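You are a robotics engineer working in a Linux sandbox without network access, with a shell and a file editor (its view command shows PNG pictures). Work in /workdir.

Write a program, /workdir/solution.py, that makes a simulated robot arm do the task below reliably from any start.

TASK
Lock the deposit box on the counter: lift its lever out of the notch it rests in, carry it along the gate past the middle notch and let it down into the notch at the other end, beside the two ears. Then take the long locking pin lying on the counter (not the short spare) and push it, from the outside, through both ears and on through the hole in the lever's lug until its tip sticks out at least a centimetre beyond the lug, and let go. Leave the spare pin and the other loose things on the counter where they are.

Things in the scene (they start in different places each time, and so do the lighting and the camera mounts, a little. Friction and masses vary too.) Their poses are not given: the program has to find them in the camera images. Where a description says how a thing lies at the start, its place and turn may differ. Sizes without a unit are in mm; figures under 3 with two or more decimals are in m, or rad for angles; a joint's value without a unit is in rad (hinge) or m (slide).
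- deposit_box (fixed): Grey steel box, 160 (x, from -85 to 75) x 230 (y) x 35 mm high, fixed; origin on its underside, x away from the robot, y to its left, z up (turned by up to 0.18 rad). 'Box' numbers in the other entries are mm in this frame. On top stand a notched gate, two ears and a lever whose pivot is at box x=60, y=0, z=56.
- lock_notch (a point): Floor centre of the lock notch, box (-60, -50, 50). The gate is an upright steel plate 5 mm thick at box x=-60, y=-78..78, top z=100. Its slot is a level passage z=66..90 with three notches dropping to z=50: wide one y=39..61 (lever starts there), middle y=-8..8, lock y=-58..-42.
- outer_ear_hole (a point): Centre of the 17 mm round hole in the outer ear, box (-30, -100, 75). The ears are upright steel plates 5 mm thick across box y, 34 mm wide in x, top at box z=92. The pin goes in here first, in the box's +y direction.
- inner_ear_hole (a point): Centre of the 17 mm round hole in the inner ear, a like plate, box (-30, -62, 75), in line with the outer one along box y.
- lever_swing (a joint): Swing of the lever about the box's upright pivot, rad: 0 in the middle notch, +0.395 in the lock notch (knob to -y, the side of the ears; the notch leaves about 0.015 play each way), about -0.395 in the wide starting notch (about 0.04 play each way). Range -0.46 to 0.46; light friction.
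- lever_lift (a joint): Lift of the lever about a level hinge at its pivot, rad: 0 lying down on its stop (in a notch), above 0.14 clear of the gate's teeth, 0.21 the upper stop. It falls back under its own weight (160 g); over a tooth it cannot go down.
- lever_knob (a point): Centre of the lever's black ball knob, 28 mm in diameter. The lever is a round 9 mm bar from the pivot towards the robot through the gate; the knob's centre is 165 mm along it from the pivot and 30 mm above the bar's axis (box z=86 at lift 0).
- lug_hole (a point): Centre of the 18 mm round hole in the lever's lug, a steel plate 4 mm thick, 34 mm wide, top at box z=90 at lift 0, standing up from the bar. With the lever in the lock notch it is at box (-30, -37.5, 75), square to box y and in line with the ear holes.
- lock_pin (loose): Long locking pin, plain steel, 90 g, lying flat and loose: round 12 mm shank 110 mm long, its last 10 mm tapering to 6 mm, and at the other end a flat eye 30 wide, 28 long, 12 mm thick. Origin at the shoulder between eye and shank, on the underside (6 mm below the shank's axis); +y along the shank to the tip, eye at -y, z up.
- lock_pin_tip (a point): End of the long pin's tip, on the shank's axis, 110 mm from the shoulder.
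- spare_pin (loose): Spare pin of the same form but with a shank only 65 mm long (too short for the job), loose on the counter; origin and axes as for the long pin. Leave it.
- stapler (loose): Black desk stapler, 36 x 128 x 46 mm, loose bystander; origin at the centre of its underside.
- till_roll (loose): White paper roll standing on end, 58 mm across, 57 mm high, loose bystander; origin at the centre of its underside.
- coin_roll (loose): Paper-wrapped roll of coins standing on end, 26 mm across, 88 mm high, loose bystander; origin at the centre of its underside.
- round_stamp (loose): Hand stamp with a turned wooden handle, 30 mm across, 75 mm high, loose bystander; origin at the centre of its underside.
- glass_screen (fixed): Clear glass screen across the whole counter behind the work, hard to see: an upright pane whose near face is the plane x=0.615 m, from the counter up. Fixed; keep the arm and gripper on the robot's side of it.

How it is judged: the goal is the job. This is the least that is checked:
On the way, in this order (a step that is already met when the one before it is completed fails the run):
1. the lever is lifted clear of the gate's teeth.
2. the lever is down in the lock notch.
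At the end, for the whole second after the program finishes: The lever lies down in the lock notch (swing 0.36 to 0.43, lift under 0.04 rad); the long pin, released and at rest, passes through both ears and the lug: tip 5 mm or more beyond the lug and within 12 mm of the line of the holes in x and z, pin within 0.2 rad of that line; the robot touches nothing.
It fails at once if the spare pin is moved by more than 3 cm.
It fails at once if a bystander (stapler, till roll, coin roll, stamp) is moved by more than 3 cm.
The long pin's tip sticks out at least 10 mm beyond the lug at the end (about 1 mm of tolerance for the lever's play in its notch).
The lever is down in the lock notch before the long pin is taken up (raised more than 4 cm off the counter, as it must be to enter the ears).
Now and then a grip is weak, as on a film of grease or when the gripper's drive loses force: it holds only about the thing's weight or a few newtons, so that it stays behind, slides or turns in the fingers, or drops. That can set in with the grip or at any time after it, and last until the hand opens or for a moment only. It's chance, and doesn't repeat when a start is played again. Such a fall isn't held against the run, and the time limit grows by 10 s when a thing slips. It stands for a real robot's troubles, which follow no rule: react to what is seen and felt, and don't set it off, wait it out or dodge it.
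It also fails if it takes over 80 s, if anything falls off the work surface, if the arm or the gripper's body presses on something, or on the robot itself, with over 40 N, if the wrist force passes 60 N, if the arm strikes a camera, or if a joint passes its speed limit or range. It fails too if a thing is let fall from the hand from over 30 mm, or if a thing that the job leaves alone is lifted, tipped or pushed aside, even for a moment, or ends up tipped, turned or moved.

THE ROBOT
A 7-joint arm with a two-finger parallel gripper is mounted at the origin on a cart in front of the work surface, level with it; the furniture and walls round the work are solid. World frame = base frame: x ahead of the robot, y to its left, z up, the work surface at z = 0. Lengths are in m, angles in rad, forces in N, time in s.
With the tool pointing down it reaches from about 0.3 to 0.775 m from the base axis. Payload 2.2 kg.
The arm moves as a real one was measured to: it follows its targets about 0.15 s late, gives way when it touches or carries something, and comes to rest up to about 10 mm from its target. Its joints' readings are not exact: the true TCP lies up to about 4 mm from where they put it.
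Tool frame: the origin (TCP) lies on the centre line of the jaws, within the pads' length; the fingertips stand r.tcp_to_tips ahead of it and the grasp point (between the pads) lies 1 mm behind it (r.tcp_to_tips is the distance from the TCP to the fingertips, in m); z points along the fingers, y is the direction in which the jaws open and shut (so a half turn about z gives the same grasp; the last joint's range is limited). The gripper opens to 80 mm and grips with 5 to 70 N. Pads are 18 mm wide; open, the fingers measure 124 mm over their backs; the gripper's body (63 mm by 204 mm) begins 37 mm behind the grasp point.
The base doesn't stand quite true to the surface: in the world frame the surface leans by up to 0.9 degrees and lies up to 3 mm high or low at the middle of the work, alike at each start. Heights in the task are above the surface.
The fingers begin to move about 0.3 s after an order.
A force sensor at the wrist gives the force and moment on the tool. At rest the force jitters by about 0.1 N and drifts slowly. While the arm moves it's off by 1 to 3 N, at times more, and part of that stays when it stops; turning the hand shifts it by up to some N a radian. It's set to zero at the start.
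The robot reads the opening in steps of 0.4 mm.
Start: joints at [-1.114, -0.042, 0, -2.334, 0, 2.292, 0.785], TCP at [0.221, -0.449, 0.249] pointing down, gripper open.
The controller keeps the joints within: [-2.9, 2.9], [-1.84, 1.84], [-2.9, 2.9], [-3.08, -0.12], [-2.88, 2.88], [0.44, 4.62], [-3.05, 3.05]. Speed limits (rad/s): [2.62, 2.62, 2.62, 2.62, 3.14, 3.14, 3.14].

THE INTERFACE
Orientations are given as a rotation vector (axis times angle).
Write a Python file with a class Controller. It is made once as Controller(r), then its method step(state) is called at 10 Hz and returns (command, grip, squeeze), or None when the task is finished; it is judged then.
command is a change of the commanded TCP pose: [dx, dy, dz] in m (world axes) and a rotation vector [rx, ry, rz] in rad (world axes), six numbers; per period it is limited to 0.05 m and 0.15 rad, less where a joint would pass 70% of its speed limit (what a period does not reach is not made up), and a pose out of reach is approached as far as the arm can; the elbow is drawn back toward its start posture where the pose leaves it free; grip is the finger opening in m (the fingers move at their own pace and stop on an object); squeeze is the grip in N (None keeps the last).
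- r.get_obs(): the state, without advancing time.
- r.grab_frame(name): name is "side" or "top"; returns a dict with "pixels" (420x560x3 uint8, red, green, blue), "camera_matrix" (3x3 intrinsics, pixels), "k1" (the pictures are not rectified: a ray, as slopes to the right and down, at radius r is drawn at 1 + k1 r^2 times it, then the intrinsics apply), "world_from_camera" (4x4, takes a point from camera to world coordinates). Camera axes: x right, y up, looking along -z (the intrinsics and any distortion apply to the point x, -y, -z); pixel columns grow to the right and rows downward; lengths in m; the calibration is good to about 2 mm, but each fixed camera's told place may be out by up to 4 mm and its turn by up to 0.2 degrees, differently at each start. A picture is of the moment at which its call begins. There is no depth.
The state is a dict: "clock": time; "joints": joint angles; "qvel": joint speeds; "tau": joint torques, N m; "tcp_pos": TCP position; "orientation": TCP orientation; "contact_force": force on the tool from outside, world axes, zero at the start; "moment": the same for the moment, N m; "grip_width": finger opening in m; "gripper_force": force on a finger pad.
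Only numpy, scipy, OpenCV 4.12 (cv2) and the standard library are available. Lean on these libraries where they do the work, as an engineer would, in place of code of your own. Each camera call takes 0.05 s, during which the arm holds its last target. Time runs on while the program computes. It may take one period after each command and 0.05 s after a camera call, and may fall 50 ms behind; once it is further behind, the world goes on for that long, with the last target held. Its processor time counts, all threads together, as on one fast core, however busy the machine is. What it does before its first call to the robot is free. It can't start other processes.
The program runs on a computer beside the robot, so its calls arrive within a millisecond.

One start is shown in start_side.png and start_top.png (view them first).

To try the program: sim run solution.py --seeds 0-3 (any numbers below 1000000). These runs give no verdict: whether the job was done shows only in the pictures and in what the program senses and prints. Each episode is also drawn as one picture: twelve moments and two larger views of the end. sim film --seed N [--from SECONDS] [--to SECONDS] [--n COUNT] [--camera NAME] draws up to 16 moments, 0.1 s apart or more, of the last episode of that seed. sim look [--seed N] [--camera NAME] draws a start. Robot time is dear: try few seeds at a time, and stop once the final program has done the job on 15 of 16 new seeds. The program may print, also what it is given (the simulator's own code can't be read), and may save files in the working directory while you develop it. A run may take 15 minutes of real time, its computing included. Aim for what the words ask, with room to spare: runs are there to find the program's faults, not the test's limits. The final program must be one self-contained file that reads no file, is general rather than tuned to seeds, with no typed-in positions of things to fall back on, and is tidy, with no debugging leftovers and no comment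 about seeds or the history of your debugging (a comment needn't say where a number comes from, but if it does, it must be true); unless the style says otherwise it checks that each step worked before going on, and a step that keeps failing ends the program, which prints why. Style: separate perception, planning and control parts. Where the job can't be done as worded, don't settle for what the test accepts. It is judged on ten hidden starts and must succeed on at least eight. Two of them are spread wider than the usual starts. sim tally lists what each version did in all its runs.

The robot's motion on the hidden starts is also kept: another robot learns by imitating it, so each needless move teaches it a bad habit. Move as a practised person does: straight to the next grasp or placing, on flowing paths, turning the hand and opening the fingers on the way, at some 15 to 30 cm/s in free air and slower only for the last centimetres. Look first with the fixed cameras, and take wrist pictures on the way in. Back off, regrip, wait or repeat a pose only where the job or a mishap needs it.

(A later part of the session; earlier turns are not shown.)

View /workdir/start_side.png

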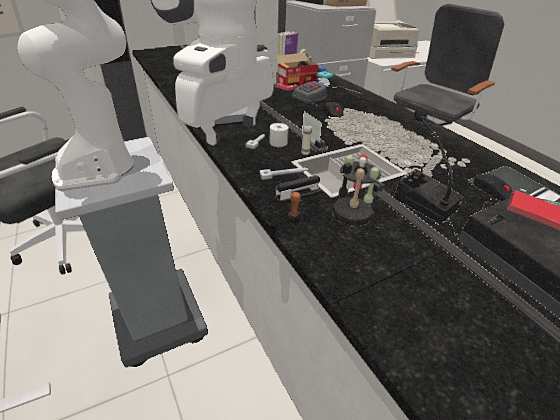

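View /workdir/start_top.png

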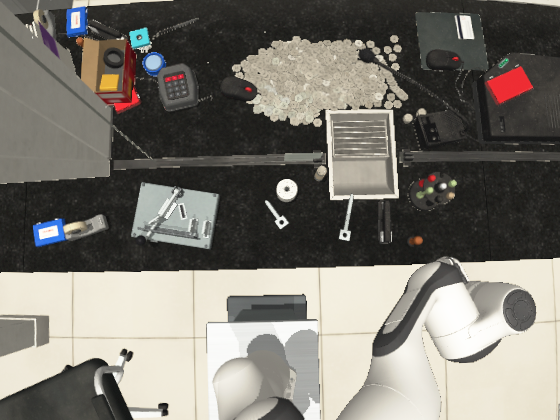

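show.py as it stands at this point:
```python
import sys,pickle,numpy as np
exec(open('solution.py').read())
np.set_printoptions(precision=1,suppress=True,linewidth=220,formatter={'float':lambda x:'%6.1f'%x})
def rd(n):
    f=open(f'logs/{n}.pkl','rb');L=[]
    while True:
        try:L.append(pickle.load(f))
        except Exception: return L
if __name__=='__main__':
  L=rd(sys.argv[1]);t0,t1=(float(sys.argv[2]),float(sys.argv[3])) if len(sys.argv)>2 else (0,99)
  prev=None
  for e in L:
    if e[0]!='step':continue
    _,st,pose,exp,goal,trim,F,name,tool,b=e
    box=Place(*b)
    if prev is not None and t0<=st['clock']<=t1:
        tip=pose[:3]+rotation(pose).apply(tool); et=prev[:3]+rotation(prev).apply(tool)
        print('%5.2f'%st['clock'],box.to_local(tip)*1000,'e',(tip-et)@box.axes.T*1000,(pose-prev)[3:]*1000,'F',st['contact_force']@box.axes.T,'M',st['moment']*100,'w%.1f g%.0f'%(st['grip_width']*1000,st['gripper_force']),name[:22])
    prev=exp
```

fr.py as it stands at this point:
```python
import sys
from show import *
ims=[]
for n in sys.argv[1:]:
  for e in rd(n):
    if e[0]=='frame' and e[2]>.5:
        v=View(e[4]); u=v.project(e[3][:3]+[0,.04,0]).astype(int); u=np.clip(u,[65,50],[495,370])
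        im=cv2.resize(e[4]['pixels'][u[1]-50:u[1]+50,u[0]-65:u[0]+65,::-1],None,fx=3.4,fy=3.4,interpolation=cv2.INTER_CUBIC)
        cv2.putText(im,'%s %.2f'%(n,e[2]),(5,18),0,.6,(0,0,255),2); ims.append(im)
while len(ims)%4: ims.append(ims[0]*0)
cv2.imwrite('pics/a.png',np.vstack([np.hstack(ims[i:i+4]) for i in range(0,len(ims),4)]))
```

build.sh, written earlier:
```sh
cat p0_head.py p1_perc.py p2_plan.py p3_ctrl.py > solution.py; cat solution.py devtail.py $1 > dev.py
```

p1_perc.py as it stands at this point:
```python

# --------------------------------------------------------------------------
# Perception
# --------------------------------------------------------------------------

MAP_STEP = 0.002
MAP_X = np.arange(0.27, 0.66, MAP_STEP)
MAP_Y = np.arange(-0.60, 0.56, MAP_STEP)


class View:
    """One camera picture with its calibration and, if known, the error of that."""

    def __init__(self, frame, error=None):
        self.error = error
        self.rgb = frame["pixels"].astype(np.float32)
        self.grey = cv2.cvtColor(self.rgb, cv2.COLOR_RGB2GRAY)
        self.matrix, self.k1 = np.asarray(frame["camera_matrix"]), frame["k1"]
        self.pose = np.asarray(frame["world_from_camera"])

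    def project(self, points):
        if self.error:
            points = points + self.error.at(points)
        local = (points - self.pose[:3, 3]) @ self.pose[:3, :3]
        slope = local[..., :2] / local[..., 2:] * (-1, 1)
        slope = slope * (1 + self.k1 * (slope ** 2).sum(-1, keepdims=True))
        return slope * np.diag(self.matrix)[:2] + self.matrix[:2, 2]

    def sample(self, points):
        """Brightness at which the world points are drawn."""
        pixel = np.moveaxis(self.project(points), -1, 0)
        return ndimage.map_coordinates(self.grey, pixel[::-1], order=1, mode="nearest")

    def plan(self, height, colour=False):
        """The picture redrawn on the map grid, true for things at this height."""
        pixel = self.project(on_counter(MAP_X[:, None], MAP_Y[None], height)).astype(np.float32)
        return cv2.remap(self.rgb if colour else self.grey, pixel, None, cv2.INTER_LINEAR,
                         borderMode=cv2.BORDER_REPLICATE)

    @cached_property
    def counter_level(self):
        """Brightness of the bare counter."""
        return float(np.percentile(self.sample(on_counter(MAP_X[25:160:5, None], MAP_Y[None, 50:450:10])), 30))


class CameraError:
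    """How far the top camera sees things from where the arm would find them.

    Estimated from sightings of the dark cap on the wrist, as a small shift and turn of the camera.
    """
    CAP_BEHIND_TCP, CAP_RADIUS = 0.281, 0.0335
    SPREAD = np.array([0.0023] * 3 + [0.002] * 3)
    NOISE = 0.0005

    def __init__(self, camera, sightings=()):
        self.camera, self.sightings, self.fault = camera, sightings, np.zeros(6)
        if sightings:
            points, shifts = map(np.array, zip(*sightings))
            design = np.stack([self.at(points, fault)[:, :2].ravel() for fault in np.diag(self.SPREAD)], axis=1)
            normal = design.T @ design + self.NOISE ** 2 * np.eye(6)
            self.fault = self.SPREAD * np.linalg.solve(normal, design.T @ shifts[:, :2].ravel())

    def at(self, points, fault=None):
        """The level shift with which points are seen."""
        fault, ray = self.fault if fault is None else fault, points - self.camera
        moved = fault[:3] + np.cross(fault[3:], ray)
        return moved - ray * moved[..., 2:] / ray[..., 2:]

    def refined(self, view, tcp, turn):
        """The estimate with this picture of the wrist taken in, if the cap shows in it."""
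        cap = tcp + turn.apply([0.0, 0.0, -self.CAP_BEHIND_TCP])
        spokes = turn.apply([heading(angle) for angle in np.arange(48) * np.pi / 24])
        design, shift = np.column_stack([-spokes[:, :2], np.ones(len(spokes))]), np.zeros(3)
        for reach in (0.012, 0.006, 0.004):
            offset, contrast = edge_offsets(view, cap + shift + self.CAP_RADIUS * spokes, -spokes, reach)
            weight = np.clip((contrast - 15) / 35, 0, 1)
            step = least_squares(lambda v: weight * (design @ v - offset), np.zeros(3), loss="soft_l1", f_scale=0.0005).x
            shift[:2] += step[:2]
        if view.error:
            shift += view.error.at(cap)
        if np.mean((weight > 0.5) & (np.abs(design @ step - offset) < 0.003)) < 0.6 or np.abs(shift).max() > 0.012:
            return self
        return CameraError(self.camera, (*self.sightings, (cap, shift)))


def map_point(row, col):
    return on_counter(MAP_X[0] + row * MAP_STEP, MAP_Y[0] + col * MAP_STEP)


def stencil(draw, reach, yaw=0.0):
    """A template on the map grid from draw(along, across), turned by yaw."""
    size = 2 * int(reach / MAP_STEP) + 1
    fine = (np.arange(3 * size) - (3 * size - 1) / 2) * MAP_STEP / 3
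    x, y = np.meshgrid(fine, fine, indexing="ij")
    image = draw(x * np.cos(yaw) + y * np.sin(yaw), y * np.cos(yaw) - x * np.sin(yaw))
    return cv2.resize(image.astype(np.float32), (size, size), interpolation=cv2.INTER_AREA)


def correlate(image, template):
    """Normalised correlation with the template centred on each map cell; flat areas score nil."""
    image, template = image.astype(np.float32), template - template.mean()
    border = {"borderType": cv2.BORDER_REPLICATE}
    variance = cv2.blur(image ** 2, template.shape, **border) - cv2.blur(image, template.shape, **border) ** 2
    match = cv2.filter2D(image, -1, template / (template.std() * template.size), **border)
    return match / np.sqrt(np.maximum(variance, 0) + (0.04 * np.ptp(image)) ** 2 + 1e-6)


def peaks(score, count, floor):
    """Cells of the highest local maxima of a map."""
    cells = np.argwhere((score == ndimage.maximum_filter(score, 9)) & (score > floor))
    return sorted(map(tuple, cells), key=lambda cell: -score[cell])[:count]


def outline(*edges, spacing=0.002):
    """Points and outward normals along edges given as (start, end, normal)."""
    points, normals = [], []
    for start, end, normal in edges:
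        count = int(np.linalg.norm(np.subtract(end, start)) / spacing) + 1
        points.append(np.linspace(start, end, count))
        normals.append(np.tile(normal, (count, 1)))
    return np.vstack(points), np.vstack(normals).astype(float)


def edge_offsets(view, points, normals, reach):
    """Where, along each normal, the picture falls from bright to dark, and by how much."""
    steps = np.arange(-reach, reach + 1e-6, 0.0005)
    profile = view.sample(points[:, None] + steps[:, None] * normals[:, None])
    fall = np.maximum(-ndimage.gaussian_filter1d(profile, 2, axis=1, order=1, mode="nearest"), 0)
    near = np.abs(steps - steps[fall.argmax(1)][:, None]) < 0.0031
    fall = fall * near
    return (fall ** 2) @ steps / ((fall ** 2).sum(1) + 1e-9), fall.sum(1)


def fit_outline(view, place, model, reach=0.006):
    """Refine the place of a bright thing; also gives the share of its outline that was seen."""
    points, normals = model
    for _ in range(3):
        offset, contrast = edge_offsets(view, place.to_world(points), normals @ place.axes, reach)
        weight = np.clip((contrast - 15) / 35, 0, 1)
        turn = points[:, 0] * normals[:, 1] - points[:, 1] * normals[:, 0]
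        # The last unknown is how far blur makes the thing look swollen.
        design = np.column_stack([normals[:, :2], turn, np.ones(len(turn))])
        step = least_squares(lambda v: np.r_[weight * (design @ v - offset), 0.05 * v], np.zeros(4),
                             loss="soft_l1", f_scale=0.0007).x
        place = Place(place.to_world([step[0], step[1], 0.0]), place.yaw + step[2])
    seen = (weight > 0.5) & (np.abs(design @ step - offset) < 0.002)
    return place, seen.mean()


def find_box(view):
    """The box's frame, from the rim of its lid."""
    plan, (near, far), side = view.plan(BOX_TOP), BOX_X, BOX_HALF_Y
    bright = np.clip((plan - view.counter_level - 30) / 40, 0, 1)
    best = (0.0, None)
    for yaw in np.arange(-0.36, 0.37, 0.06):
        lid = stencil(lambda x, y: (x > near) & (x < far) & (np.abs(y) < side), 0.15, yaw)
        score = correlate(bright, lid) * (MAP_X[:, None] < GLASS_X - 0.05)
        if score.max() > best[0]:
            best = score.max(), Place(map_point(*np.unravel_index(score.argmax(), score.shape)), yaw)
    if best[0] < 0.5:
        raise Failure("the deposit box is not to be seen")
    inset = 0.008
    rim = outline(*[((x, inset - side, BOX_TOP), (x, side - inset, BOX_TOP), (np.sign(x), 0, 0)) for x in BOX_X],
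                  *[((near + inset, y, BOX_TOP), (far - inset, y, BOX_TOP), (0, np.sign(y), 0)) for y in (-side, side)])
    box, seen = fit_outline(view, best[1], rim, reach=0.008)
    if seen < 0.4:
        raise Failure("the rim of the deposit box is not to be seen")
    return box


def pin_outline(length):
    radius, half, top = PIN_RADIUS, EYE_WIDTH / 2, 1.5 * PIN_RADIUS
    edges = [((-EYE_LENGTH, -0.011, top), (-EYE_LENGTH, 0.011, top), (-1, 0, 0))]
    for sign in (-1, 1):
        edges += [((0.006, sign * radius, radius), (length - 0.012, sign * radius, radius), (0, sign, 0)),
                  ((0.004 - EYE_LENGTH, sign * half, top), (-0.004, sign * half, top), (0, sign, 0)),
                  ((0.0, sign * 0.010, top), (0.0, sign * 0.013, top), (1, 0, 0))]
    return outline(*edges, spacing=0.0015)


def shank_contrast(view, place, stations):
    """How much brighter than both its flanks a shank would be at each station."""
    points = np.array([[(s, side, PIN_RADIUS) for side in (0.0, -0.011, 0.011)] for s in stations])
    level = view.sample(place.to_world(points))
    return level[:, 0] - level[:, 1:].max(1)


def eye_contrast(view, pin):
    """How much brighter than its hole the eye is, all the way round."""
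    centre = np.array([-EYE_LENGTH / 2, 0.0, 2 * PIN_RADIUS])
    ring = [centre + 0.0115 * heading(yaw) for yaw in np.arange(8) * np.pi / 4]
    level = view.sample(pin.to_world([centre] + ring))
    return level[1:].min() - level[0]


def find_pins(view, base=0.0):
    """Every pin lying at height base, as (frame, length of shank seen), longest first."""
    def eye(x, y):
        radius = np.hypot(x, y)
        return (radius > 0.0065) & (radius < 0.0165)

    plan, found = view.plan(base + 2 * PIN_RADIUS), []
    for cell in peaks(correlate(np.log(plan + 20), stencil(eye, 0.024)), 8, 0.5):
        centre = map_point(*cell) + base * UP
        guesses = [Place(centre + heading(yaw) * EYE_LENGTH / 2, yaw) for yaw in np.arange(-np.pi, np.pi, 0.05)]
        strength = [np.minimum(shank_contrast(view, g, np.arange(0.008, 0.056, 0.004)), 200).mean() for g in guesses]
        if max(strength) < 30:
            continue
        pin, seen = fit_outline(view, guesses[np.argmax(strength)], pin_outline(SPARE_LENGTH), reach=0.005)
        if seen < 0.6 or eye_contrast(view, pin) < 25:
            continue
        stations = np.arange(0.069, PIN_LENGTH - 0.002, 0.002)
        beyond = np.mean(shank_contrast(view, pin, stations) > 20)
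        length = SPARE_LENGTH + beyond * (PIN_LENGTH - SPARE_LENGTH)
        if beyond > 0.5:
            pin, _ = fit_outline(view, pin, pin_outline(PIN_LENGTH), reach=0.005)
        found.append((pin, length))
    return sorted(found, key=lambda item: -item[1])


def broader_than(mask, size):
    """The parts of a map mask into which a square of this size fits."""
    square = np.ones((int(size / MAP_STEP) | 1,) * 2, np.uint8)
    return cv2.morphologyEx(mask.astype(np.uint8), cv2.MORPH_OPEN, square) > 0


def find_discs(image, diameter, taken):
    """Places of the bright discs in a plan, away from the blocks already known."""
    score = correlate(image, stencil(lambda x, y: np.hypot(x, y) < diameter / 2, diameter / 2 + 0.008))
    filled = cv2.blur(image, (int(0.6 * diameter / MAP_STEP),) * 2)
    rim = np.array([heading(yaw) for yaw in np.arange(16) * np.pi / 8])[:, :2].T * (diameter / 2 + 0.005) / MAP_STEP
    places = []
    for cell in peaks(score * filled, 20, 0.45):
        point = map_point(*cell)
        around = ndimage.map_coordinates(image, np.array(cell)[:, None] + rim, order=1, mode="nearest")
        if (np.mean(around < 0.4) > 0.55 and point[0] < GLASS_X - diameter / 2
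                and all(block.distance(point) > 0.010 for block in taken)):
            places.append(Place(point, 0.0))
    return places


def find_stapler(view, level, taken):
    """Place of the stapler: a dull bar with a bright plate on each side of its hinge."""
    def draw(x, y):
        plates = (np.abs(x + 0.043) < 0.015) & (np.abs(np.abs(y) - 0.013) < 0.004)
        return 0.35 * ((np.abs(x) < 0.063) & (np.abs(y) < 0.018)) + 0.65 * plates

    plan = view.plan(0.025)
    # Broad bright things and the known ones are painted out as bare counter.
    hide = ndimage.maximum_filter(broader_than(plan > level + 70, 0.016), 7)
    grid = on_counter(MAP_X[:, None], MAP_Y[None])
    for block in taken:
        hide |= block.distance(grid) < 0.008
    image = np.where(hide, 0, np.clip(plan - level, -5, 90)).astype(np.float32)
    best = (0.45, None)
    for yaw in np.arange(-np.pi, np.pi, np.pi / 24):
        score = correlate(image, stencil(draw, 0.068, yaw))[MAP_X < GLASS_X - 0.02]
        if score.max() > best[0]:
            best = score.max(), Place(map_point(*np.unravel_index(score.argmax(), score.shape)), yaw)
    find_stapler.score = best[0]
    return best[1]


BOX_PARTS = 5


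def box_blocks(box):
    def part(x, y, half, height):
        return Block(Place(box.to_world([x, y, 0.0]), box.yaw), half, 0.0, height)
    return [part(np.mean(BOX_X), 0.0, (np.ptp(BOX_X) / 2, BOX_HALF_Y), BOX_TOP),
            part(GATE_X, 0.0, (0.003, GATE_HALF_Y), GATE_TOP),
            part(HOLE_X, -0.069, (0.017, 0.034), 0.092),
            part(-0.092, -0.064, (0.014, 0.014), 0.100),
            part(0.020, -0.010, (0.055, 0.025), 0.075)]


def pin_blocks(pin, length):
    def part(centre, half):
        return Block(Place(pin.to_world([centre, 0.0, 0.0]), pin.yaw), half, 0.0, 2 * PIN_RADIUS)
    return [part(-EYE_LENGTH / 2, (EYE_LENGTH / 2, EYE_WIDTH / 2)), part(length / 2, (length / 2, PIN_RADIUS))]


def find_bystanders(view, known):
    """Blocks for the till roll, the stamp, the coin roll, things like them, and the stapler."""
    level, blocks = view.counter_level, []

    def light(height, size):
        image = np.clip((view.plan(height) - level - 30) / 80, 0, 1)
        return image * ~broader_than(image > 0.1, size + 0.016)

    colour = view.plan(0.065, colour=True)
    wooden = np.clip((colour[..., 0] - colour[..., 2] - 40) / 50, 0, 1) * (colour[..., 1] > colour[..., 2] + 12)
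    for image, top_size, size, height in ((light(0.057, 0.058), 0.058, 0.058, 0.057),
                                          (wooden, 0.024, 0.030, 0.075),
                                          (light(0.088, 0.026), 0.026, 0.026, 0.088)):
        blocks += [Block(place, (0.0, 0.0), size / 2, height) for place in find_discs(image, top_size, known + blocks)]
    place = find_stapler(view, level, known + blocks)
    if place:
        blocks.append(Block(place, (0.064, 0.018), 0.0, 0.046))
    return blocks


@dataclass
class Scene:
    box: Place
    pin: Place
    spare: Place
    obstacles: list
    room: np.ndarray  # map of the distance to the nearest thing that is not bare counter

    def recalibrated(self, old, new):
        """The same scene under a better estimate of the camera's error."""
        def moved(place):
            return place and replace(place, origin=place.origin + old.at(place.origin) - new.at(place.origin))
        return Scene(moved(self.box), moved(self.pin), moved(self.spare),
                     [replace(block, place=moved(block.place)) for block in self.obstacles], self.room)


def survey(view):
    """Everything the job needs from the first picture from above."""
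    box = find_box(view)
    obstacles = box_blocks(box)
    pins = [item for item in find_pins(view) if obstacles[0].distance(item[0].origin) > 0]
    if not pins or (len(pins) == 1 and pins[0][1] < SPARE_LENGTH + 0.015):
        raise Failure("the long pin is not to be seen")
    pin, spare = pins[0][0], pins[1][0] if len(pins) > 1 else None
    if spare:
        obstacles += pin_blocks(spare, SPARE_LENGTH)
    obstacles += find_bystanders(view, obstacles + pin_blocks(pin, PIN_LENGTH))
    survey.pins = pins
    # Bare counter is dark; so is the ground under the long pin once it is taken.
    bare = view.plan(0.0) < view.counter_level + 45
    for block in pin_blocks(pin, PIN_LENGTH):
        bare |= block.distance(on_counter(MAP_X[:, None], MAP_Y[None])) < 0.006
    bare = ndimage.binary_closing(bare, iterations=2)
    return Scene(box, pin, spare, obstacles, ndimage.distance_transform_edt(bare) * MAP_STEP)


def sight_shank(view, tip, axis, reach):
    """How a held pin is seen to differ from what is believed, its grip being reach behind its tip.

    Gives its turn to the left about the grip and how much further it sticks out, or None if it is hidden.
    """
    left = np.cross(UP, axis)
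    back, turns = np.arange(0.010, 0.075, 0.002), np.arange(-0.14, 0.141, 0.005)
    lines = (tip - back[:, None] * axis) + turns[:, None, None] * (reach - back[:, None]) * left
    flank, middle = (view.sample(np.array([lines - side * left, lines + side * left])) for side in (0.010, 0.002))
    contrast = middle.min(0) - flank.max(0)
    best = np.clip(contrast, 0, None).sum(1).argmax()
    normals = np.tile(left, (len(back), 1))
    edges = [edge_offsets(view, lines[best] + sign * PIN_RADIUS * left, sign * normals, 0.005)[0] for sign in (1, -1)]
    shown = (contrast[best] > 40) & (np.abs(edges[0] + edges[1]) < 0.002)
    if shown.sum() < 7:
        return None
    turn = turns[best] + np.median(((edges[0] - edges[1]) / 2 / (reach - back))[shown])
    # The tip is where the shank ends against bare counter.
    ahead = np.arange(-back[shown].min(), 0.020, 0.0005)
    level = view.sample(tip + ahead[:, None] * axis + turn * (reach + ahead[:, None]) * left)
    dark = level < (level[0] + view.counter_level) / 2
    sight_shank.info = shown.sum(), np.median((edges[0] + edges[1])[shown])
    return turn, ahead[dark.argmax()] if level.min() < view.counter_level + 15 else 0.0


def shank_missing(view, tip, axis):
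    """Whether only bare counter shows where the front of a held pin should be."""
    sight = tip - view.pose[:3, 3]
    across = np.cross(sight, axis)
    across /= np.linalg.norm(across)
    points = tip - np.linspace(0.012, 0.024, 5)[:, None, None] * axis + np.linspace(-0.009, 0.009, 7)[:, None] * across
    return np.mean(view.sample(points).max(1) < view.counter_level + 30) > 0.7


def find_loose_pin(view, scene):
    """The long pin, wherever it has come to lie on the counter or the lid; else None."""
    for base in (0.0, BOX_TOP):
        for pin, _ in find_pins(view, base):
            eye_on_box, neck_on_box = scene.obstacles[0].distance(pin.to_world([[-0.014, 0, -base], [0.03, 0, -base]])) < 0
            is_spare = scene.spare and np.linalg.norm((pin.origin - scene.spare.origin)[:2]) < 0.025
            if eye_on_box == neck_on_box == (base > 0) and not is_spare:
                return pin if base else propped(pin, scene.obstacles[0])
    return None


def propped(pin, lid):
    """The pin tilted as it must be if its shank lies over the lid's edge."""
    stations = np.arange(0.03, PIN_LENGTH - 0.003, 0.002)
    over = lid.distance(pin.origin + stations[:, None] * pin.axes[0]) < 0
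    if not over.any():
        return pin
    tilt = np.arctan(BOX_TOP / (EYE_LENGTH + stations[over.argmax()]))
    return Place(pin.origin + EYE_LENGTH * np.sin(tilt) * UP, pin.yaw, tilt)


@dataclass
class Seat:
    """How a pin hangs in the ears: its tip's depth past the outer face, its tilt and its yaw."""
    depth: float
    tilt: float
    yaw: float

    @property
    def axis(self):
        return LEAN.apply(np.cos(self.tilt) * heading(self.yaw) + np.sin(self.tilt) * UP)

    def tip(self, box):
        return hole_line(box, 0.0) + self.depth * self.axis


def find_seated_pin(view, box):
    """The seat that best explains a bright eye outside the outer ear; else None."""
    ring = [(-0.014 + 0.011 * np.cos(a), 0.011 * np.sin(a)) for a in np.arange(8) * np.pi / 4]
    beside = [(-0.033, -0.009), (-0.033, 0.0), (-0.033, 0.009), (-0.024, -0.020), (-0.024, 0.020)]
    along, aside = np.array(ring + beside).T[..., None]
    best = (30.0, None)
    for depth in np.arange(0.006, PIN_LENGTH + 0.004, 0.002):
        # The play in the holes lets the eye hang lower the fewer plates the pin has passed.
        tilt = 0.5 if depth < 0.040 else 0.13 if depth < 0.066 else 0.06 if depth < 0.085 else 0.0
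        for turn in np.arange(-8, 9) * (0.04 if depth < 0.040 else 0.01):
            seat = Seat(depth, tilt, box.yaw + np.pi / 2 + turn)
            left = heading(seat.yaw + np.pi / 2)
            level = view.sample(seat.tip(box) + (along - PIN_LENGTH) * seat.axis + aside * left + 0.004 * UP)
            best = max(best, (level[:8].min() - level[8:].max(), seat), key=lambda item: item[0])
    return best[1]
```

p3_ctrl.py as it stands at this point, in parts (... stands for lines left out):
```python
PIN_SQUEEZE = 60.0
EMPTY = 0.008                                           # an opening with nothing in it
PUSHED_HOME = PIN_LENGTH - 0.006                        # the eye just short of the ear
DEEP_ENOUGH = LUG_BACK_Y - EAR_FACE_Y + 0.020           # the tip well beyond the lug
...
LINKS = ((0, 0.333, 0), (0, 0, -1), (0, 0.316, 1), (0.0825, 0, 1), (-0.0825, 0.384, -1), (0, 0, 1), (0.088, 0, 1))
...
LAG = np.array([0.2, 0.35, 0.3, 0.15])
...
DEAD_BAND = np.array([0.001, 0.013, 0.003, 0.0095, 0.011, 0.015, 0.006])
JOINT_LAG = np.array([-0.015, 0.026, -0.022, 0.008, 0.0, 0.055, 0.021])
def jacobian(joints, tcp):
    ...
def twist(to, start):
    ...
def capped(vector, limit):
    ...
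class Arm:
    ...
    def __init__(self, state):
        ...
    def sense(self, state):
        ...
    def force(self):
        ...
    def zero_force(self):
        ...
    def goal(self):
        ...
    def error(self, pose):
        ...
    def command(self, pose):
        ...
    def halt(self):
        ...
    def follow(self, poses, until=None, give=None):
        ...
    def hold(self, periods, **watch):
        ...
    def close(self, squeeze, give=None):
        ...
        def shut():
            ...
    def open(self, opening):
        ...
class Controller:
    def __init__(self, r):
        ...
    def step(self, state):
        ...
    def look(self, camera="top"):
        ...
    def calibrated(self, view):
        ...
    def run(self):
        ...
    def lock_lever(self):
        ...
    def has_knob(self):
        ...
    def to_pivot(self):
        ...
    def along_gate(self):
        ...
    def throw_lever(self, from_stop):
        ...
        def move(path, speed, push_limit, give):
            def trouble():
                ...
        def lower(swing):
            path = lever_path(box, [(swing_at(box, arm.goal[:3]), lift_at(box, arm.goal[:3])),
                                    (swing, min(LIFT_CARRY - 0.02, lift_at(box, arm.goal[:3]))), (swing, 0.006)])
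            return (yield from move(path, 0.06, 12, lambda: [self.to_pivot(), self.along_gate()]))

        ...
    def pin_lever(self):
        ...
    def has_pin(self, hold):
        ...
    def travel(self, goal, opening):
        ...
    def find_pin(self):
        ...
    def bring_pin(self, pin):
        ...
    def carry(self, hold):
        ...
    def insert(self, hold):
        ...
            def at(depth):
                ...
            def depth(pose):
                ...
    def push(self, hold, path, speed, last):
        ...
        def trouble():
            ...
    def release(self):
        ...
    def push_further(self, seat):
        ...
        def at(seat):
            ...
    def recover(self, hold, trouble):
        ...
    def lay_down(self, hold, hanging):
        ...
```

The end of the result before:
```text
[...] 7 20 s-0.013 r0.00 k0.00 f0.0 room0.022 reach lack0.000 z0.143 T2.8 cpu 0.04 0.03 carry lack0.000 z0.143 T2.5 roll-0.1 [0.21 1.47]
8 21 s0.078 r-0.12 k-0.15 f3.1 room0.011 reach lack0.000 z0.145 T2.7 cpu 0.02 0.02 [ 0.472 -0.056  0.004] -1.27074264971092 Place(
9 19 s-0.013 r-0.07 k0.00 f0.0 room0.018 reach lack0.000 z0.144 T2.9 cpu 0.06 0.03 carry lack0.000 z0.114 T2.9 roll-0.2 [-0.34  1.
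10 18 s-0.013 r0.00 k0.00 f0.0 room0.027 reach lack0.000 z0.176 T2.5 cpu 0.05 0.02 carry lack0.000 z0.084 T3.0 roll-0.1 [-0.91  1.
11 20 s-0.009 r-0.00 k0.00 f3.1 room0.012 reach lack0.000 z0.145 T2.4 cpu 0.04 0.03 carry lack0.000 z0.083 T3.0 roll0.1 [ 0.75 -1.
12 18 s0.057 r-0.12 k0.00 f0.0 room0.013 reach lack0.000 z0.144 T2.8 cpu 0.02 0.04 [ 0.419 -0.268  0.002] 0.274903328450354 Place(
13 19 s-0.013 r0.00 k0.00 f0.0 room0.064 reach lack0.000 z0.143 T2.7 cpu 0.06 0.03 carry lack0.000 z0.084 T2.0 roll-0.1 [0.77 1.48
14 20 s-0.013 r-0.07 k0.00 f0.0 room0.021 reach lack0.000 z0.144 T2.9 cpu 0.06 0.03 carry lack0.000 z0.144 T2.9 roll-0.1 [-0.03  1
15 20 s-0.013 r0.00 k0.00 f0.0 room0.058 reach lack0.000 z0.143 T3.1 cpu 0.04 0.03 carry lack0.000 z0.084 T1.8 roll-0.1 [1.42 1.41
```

```bash
cd /workdir; cat > probe.py <<'E'
_B2=Controller
class Controller(_B2):
    def push(s,hold,path,speed,last):
        r=yield from super().push(hold,path,speed,last)
        if r or not last: return r
        arm,box=s.arm,s.scene.box; g=arm.goal.copy()
        for nm,d,k in (('x',box.axes[0],0),('z',UP,2)):
            ps=[]
            for sg in (1,-1):
                yield from arm.hold(4); arm.zero_force()
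                st=yield from arm.follow([g+np.r_[sg*d*x,0,0,0] for x in np.arange(0,.01,.0008)],lambda: -arm.force@d*sg>2.0)
                ps.append((box.to_local(hold.in_world(arm.pose)[0])-[HOLE_X,0,HOLE_Z])[k]); arm.halt()
                yield from arm.follow(line(arm.goal,g,speed=.02))
            print('probe',nm,(np.array(ps)*1000).round(1).tolist())
        yield from arm.hold(3); arm.zero_force()
E
sh build.sh probe.py; sim run dev.py --seeds 9,11 || sim run dev.py --seeds 9
```

```text
seed 9: ran (28.33 s, 0.88 s of it while the program computed)
  peaks (forces smoothed over 0.04 s; joint_speed as a share of its limit): {'wrist_N': 13.47, 'joint_speed': 0.37}
  printed:
    log 6
    cam [array([5. , 2.3]), array([5. , 2.7])] [-0.0007 -0.0012  0.    ]
    lever 0.3981146740193688 0.02440406613096837
    grasp Grasp(station=-0.013, roll=-0.07, skew=0.0, flip=0.0) [0.01831298]
    seen 15 [-0.0046  0.002 ] (np.int64(19), np.float64(-0.0015093027314639499)) 0.029484000000000003 -0.1
    seen 10 [0.0024 0.    ] (np.int64(20), np.float64(-0.001625083791684384)) 0.029484000000000003 -0.12
    seen 5 [0.0082 0.003 ] (np.int64(20), np.float64(-0.0015364269679220242)) 0.029484000000000003 -0.14
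    seen 0 [0.0105 0.0035] (np.int64(22), np.float64(-0.001693242352416766)) 0.029484000000000003 -0.17
    probe x [4.1, -2.5]
    probe z [4.4, -6.4]
    end Seat(depth=np.float64(0.098), tilt=0.0, yaw=np.float64(1.5866913976196697))
    The box is locked.
seed 11: ran (27.99 s, 0.84 s of it while the program computed)
  peaks (forces smoothed over 0.04 s; joint_speed as a share of its limit): {'wrist_N': 10.97, 'joint_speed': 0.37}
  printed:
    log 7
    cam [array([-2.9, -0.2]), array([-5.1,  0. ])] [ 0.0026 -0.0001  0.    ]
    lever 0.39776630456682244 0.02043001684228179
    grasp Grasp(station=-0.009, roll=-0.0, skew=0.0, flip=3.141592653589793) [0.01254325]
    seen 5 None 0 0.029484000000000003 0.12
    seen 0 [0.0174 0.    ] (np.int64(25), np.float64(-0.001690721228782587)) 0.029484000000000003 0.13
    probe x [3.4, -3.0]
    probe z [4.5, -5.3]
    end Seat(depth=np.float64(0.1), tilt=0.0, yaw=np.float64(1.3204759900321534))
    The box is locked.
seed 9 drawn, picture: /workdir/pics/film_26_9.png
seed 11 drawn, picture: /workdir/pics/film_26_11.png
2 run
```

```bash
cd /workdir; sed -i 's/(np.abs(edges\[0\] + edges\[1\]) < 0.002)/(np.abs(edges[0] + edges[1] + 0.0015) < 0.0016)/' p1_perc.py; sed -i 's/(swing, 0.006)\])/(swing, -0.002)])/' p3_ctrl.py; sh build.sh; sim run dev.py --seeds 0,1,5,12,14,2 | grep -v drawn; sim tally
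```

```text
seed 0: ran (25.07 s, 0.92 s of it while the program computed)
  peaks (forces smoothed over 0.04 s; joint_speed as a share of its limit): {'wrist_N': 12.93, 'joint_speed': 0.37}
  printed:
    log 9
    cam [array([2.5, 0.3]), array([2.7, 2.3])] [-0.0006 -0.0021  0.    ]
    lever 0.40446094454228293 0.007216627606227094
    grasp Grasp(station=np.float64(0.071), roll=-0.0, skew=0.0, flip=-3.141592653589793) [0.00456416]
    lay Place(origin=array([ 0.32909086, -0.19859266,  0.00197871]), yaw=np.float64(1.4105470746137287), tilt=0.0) 0.2120132628332808
    grasp Grasp(station=-0.013, roll=-0.0, skew=0.0, flip=-3.141592653589793) [0.02550841]
    seen 10 None 0 0.029484000000000003 0.0
    seen 5 [0.0057 0.001 ] (np.int64(26), np.float64(-0.0013281113414871583)) 0.029484000000000003 0.05
    seen 0 [0.0052 0.001 ] (np.int64(28), np.float64(-0.0013817084236726902)) 0.029484000000000003 0.07
    end Seat(depth=np.float64(0.098), tilt=0.0, yaw=np.float64(1.3809782712625462))
    The box is locked.
seed 1: ran (24.35 s, 0.95 s of it while the program computed)
  peaks (forces smoothed over 0.04 s; joint_speed as a share of its limit): {'wrist_N': 11.97, 'joint_speed': 0.38}
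  printed:
    log 8
    cam [array([-0.9,  4.5]), array([-3.1,  5.5])] [ 0.0022 -0.0022  0.    ]
    lever 0.39537534556738474 0.014826007667250026
    grasp Grasp(station=np.float64(0.056999999999999995), roll=0.12, skew=0.0, flip=3.141592653589793) [0.0112187]
    lay Place(origin=array([ 0.47786373, -0.15881504,  0.00339288]), yaw=np.float64(-3.1467128512079214), tilt=0.0) 0.03995721971972633
    grasp Grasp(station=-0.013, roll=-0.0, skew=0.0, flip=3.141592653589793) [0.02056986]
    seen 0 [ 0.0175 -0.0025] (np.int64(27), np.float64(-0.0013815690333168096)) 0.029484000000000003 0.16
    end Seat(depth=np.float64(0.1), tilt=0.0, yaw=np.float64(1.6522214384709095))
    The box is locked.
seed 5: ran (19.96 s, 0.91 s of it while the program computed)
  peaks (forces smoothed over 0.04 s; joint_speed as a share of its limit): {'wrist_N': 12.61, 'joint_speed': 0.49}
  printed:
    log 10
    cam [array([0.4, 2.5]), array([-0.6,  0.5])] [ 0.0008  0.0012 -0.    ]
    lever 0.3980652483671328 0.01589423372264152
    grasp Grasp(station=-0.013, roll=-0.07, skew=0.0, flip=0.0) [0.01646147]
    seen 10 [0.0164 0.001 ] (np.int64(32), np.float64(-0.001918969146718721)) 0.029484000000000003 -0.09
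    seen 5 [0.0181 0.0015] (np.int64(33), np.float64(-0.0017352787550095365)) 0.029484000000000003 -0.13
    seen 0 [0.0182 0.0015] (np.int64(32), np.float64(-0.001730420189497241)) 0.029484000000000003 -0.12
    end Seat(depth=np.float64(0.1), tilt=0.0, yaw=np.float64(1.411508077394043))
    The box is locked.
seed 12: ran (24.05 s, 0.95 s of it while the program computed)
  peaks (forces smoothed over 0.04 s; joint_speed as a share of its limit): {'wrist_N': 12.63, 'joint_speed': 0.37}
  printed:
    log 11
    cam [array([-1.4,  3.4]), array([-0.5,  3. ])] [-0.0008 -0.0005  0.    ]
    lever 0.40461135430197764 0.014378407918583117
    grasp Grasp(station=np.float64(0.056999999999999995), roll=-0.12, skew=0.0, flip=0.0) [0.01319151]
    lay Place(origin=array([ 0.40540259, -0.19624697,  0.00256865]), yaw=np.float64(0.2751908193699848), tilt=0.0) 0.03902230827114688
    grasp Grasp(station=-0.013, roll=0.0, skew=0.0, flip=0.0) [0.01581607]
    seen 15 [-0.0044  0.003 ] (np.int64(32), np.float64(-0.0017056094290559976)) 0.029484000000000003 -0.0
    seen 10 [-0.0064  0.    ] (np.int64(30), np.float64(-0.0014158029020328727)) 0.029484000000000003 -0.03
    seen 5 [-0.0075  0.0035] (np.int64(30), np.float64(-0.0014623910080003644)) 0.029484000000000003 -0.06
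    seen 0 [-0.0085  0.0035] (np.int64(27), np.float64(-0.0017582542283966836)) 0.029484000000000003 -0.07
    end Seat(depth=np.float64(0.098), tilt=0.0, yaw=np.float64(1.3804430074663376))
    The box is locked.
seed 14: ran (29.5 s, 1.05 s of it while the program computed)
  peaks (forces smoothed over 0.04 s; joint_speed as a share of its limit): {'wrist_N': 12.35, 'joint_speed': 0.38}
  printed:
    log 12
    cam [array([0.1, 3.5]), array([-3.1,  8.5])] [ 0.0032 -0.0056  0.    ]
    lever 0.3959591113648885 0.01573468230029423
    grasp Grasp(station=-0.013, roll=-0.07, skew=0.0, flip=0.0) [0.02063885]
    The pin slipped.
    found Place(origin=array([ 0.41133735, -0.2395362 ,  0.00218263]), yaw=np.float64(-0.003873496460453776), tilt=0.0)
    grasp Grasp(station=-0.013, roll=-0.07, skew=0.0, flip=0.0) [0.01932451]
    seen 15 [0.0099 0.    ] (np.int64(20), np.float64(-0.0004924488524530905)) 0.029484000000000003 -0.09
    seen 10 [0.0162 0.001 ] (np.int64(22), np.float64(-0.0007516963548807877)) 0.029484000000000003 -0.11
    seen 5 [ 0.0305 -0.0005] (np.int64(25), np.float64(-0.0017593199613341532)) 0.029484000000000003 -0.1
    seen 0 [0.0294 0.0005] (np.int64(21), np.float64(-0.0008708279297795419)) 0.029484000000000003 -0.11
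    end None
    found Seat(depth=np.float64(0.1), tilt=0.0, yaw=np.float64(1.6424991354353242))
    The box is locked.
seed 2: ran (29.24 s, 1.09 s of it while the program computed)
  peaks (forces smoothed over 0.04 s; joint_speed as a share of its limit): {'wrist_N': 12.19, 'joint_speed': 0.36}
  printed:
    log 13
    cam [array([ 2.8, -0.1]), array([2.7, 3.4])] [-0.0002 -0.0033  0.    ]
    lever 0.4050476427173696 0.014787035085288324
    grasp Grasp(station=-0.013, roll=-0.07, skew=0.0, flip=0.0) [0.01914838]
    The pin slipped.
    found Place(origin=array([ 0.4137542 , -0.244599  ,  0.00217953]), yaw=np.float64(-0.13786978058284016), tilt=0.0)
    grasp Grasp(station=-0.013, roll=-0.07, skew=0.0, flip=0.0) [0.01809185]
    seen 15 [-0.002   0.0035] (np.int64(24), np.float64(-0.0011970723454589115)) 0.029484000000000003 -0.07
    seen 10 [-0.0024  0.002 ] (np.int64(25), np.float64(-0.001271262291720695)) 0.029484000000000003 -0.08
    seen 5 [0.0005 0.0025] (np.int64(24), np.float64(-0.0015472549132200836)) 0.029484000000000003 -0.06
    seen 0 [0.0042 0.003 ] (np.int64(22), np.float64(-0.0015493322351609136)) 0.029484000000000003 -0.08
    end None
    found Seat(depth=np.float64(0.098), tilt=0.0, yaw=np.float64(1.3512205009286946))
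    The box is locked.
6 run
version 1, grab.py: 16 runs, on seeds 0-15; peak wrist force 0 N, highest fall 0 mm, largest shift of a thing to be left alone 0 mm
version 2, exp1.py: 1 runs, on seeds 6; peak wrist force 50 N, highest fall 0 mm, largest shift of a thing to be left alone 0 mm
version 3, exp1.py: 1 runs, on seeds 1; peak wrist force 16 N, highest fall 0 mm, largest shift of a thing to be left alone 0 mm
version 4, dev.py: 1 runs, on seeds 13; peak wrist force 7 N, highest fall 0 mm, largest shift of a thing to be left alone 0 mm
version 5, dev.py: 1 runs, on seeds 13; peak wrist force 18 N, highest fall 0 mm, largest shift of a thing to be left alone 0 mm
version 6, dev.py: 4 runs, on seeds 8-11; peak wrist force 20 N, highest fall 6 mm, largest shift of a thing to be left alone 4 mm
version 7, dev.py: 2 runs, on seeds 9,11; peak wrist force 14 N, highest fall 1 mm, largest shift of a thing to be left alone 0 mm
version 8, dev.py: 6 runs, on seeds 0-2,5,12,14; peak wrist force 13 N, highest fall 1 mm, largest shift of a thing to be left alone 0 mm
The program as it stands hasn't run.
```

```bash
cd /workdir; python3 show.py 12 11.3 13.6 | cut -c1-175; echo; python3 show.py 13 11.2 13.6 | cut -c1-175; sed -i 's/if e\[0\]==.frame. and e\[2\]>.5:/if e[0]=="frame" and e[2]>float(__import__("os").environ.get("T",.5)):/' fr.py; T=19.5 python3 fr.py 12 13 8 11
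```

View /workdir/pics/a.png

```text
11.39 [-110.2 -502.1   39.4] e [  -4.9   -0.3   -1.2] [  -3.8   10.4  -12.9] F [  -0.3   -0.4    0.3] M [   8.9    4.4   -1.0] w46.1 g0 bring_pin/travel/follo
11.49 [-107.2 -503.7   32.3] e [  -3.9    0.6    1.1] [  -4.9    9.8  -10.3] F [  -0.3    0.2   -0.4] M [  12.2    2.7    0.1] w46.1 g0 bring_pin/travel/follo
11.59 [-104.3 -504.7   27.0] e [  -2.0    1.1    3.1] [  -5.5    7.5   -6.7] F [   0.8    0.5   -0.4] M [  11.8    2.5   -0.4] w46.1 g0 bring_pin/travel/follo
11.69 [-102.3 -505.5   22.0] e [  -0.6    1.0    3.7] [  -4.9    5.7   -3.5] F [   0.4   -0.2    0.2] M [  10.2    2.1   -0.4] w46.1 g0 bring_pin/close/hold/f
11.79 [-101.3 -506.2   17.0] e [   0.3    0.6    2.5] [  -2.6    4.9   -1.2] F [   0.3   -0.5    0.1] M [  10.3    3.8    0.2] w46.1 g0 bring_pin/close/hold/f
11.89 [-100.3 -506.6   13.5] e [   1.2    0.3    1.1] [   0.3    4.2    0.4] F [   0.4    0.5   -0.5] M [  10.2    4.7   -1.0] w46.1 g0 bring_pin/close/hold/f
11.99 [ -99.2 -506.9   12.4] e [   2.3    0.0    0.7] [   2.0    1.9    1.5] F [   0.2   -0.2    0.3] M [  10.1    2.9   -0.5] w46.1 g0 bring_pin/close/hold/f
12.09 [ -99.0 -506.9   11.9] e [   2.5   -0.0    0.2] [   1.9   -0.3    2.5] F [   0.0    0.1    0.2] M [  11.2    4.3    0.1] w39.7 g0 bring_pin/close/hold/f
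12.19 [ -99.5 -507.2   11.1] e [   2.0   -0.3   -0.6] [   0.3   -1.3    3.2] F [  -0.0    0.6    1.2] M [  10.5    7.8    2.1] w30.2 g4 bring_pin/close/hold/f
12.29 [ -99.5 -507.6   11.1] e [   2.0   -0.7   -0.6] [  -0.7   -2.7    3.1] F [   0.3    0.5    1.2] M [  20.0    3.0    0.3] w29.5 g60 bring_pin/close/hold/f
12.39 [  19.6 -528.0    6.0] e [   2.0   -0.9   -0.3] [  -0.9   -2.9    3.1] F [  -0.9    1.2    3.2] M [  22.4   20.9    0.1] w29.5 g45 bring_pin/carry
12.49 [  19.7 -528.0    6.1] e [   2.1   -1.0   -0.8] [  -0.9   -3.4    2.8] F [   0.2    0.2    0.1] M [  14.7    3.6   -0.4] w29.9 g3 bring_pin/carry
12.59 [  20.0 -528.1    7.0] e [   2.3   -1.3   -2.7] [  -1.6   -4.7    2.4] F [   0.2    0.5   -0.8] M [  13.5    8.5    0.1] w29.9 g3 bring_pin/carry
12.69 [  20.6 -527.8   12.9] e [   2.8   -1.7   -3.3] [  -3.3   -8.4    3.0] F [   0.6   -0.4   -0.7] M [   9.9    7.7   -1.5] w29.9 g3 bring_pin/carry
12.79 [ -97.2 -507.5   30.3] e [   3.7   -2.2   -2.8] [  -2.5  -10.2    5.9] F [   0.7    1.4   -0.8] M [   9.0    9.4   -0.8] w15.5 g0 bring_pin/recover/hold
12.89 [ -94.4 -506.4   50.0] e [   5.8   -2.6    4.1] [   4.0  -12.2    8.9] F [   2.1    0.4    1.0] M [   4.9   -0.1    0.9] w2.3 g0 find_pin/open/hold/fol
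12.99 [ -95.8 -503.0   62.0] e [   3.9   -0.6    6.6] [   2.6  -15.2   11.3] F [   0.9    1.1    3.7] M [   1.6  -10.6    0.7] w0.4 g0 find_pin/open/hold/fol
13.09 [-103.4 -498.2   57.9] e [  -3.8    3.6   -1.4] [   2.2   -0.4   17.1] F [  -0.8    0.9   -0.5] M [  11.5   11.8    0.0] w0.4 g0 find_pin/open/hold/fol
13.19 [-107.2 -496.2   54.7] e [  -7.7    5.6   -4.6] [   6.6   10.6   17.3] F [  -0.5    0.6   -1.0] M [  12.7   15.4   -0.7] w0.4 g0 find_pin/open/hold/fol
13.29 [-106.2 -497.2   55.5] e [  -6.7    4.6   -3.8] [   8.0   11.3   10.9] F [   0.1    0.1   -0.2] M [  10.1    8.1    0.1] w6.8 g0 find_pin/travel/follow
13.39 [-103.0 -499.2   57.5] e [  -3.5    2.6   -2.4] [   7.0    7.3    3.6] F [  -0.3   -0.3   -0.1] M [  10.5    4.7    0.0] w16.3 g0 find_pin/travel/follow
13.49 [ -99.4 -501.4   60.5] e [   0.2    0.0   -2.0] [   5.6    0.4   -2.9] F [  -0.0   -0.4   -0.3] M [  11.1    3.8    0.6] w26.1 g0 find_pin/travel/follow
13.59 [ -97.2 -502.7   66.9] e [   2.6   -2.5   -1.3] [   4.3   -5.0   -6.8] F [   0.8   -0.3   -1.1] M [   8.2    5.6    0.7] w36.3 g0 find_pin/travel/follow

11.22 [ -41.2 -489.7   52.1] e [  -2.9   -0.7   -2.6] [  -2.8    3.3  -13.7] F [   0.2    0.3    0.3] M [   5.6    1.4   -0.6] w46.1 g0 bring_pin/travel/follo
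11.32 [ -38.5 -494.0   39.8] e [  -4.6   -1.3   -2.1] [  -4.1    8.4  -14.2] F [  -0.9    0.0   -0.6] M [   7.8    2.8   -0.8] w46.1 g0 bring_pin/travel/follo
11.42 [ -35.4 -495.2   32.4] e [  -4.0   -0.4    0.6] [  -5.1    8.4  -11.9] F [   0.7    0.8    0.1] M [  10.7    1.2    0.1] w46.1 g0 bring_pin/travel/follo
11.52 [ -32.5 -495.5   27.3] e [  -2.4    0.5    3.1] [  -5.5    6.7   -8.3] F [   0.4    0.4   -0.6] M [  11.0   -0.0   -0.4] w46.1 g0 bring_pin/travel/follo
11.62 [ -30.4 -495.8   22.5] e [  -1.0    0.8    4.0] [  -5.1    5.4   -4.8] F [   0.4    0.9   -0.6] M [  10.0   -0.2   -0.0] w46.1 g0 bring_pin/close/hold/f
11.72 [ -29.3 -496.2   17.5] e [  -0.1    0.6    2.9] [  -3.2    4.8   -2.4] F [   0.3    1.1    0.3] M [   8.9    1.6    0.1] w46.1 g0 bring_pin/close/hold/f
11.82 [ -28.3 -496.4   13.8] e [   0.8    0.4    1.4] [   0.2    4.5   -0.7] F [   0.2    0.1    0.1] M [   9.3    2.7   -0.2] w46.1 g0 bring_pin/close/hold/f
11.92 [ -27.1 -496.4   12.6] e [   2.0    0.5    0.9] [   2.5    2.5    0.5] F [  -0.1    0.7    0.3] M [   9.7    1.1   -0.3] w46.1 g0 bring_pin/close/hold/f
12.02 [ -26.8 -496.4   11.9] e [   2.3    0.5    0.2] [   2.7    0.4    1.7] F [  -0.2    0.6    0.0] M [  10.2    2.2    0.3] w39.7 g0 bring_pin/close/hold/f
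12.12 [ -27.1 -496.7   10.9] e [   2.0    0.2   -0.8] [   1.3   -0.7    2.4] F [   0.2    1.2    0.4] M [  24.8   -0.8   -0.1] w30.2 g3 bring_pin/close/hold/f
12.22 [ -27.0 -497.1   10.9] e [   2.1   -0.2   -0.8] [   0.3   -2.2    2.7] F [   0.2    0.9    1.5] M [  21.1    3.0    0.7] w29.5 g60 bring_pin/close/hold/f
12.32 [  93.8 -498.9    5.9] e [   2.1   -0.2   -0.5] [   0.1   -2.5    2.8] F [  -0.7    1.1    3.2] M [  24.5   17.4    3.2] w29.5 g45 bring_pin/carry
12.42 [  94.0 -499.0    6.1] e [   2.3   -0.3   -1.0] [   0.0   -3.1    2.5] F [   0.1    0.8    0.3] M [  16.0    1.0    0.3] w29.9 g4 bring_pin/carry
12.52 [  94.4 -499.1    7.1] e [   2.7   -0.5   -2.6] [  -0.6   -4.8    2.2] F [   0.2   -0.4   -1.5] M [  12.9    7.3    0.4] w29.9 g4 bring_pin/carry
12.62 [  95.0 -498.8   13.0] e [   3.3   -0.9   -3.1] [  -3.7   -8.2    3.6] F [   0.5   -0.6   -1.1] M [   9.8    5.5   -1.1] w29.9 g4 bring_pin/carry
12.72 [ -24.8 -496.2   30.0] e [   4.2   -0.8   -2.6] [  -5.3   -9.2    6.9] F [   0.8   -0.1   -0.1] M [   9.1    6.8   -0.8] w14.7 g0 bring_pin/recover/hold
12.82 [ -22.7 -494.5   49.3] e [   6.2   -0.5    4.2] [  -0.2  -10.4   10.2] F [   0.8    2.1    1.8] M [   6.3   -2.3    1.3] w1.9 g0 find_pin/open/hold/fol
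12.92 [ -25.1 -492.0   61.1] e [   3.8    0.7    6.5] [  -2.1  -12.8   12.6] F [  -0.1    0.7    3.1] M [   0.1  -12.1    1.4] w0.4 g0 find_pin/open/hold/fol
13.02 [ -33.4 -489.4   56.9] e [  -4.6    2.7   -1.5] [  -2.2    2.4   16.4] F [  -0.7    0.8    0.0] M [  10.9   10.8    0.0] w0.4 g0 find_pin/open/hold/fol
13.12 [ -37.6 -488.5   53.7] e [  -8.8    3.6   -4.6] [   5.5   13.1   16.0] F [  -0.8    0.9   -0.9] M [  13.7   12.4   -0.9] w0.4 g0 find_pin/open/hold/fol
13.22 [ -36.5 -489.6   54.5] e [  -7.7    2.5   -3.8] [   9.5   12.7   10.4] F [  -0.4    0.2   -0.7] M [   9.8    6.0   -0.9] w6.8 g0 find_pin/travel/follow
13.32 [ -33.0 -491.0   56.5] e [  -4.2    1.1   -2.5] [   9.6    7.8    4.1] F [   0.2    1.3   -0.3] M [   8.8    4.1    0.1] w16.3 g0 find_pin/travel/follow
13.42 [ -28.9 -492.2   59.5] e [   0.1   -0.3   -2.0] [   8.5    0.0   -1.4] F [  -0.2    0.1   -0.6] M [   9.2    2.6    0.1] w26.1 g0 find_pin/travel/follow
13.52 [ -26.2 -492.3   66.2] e [   3.4   -1.8   -1.1] [   7.5   -6.4   -4.7] F [  -0.0    0.4   -0.8] M [   7.9    3.8    0.6] w36.3 g0 find_pin/travel/follow
```

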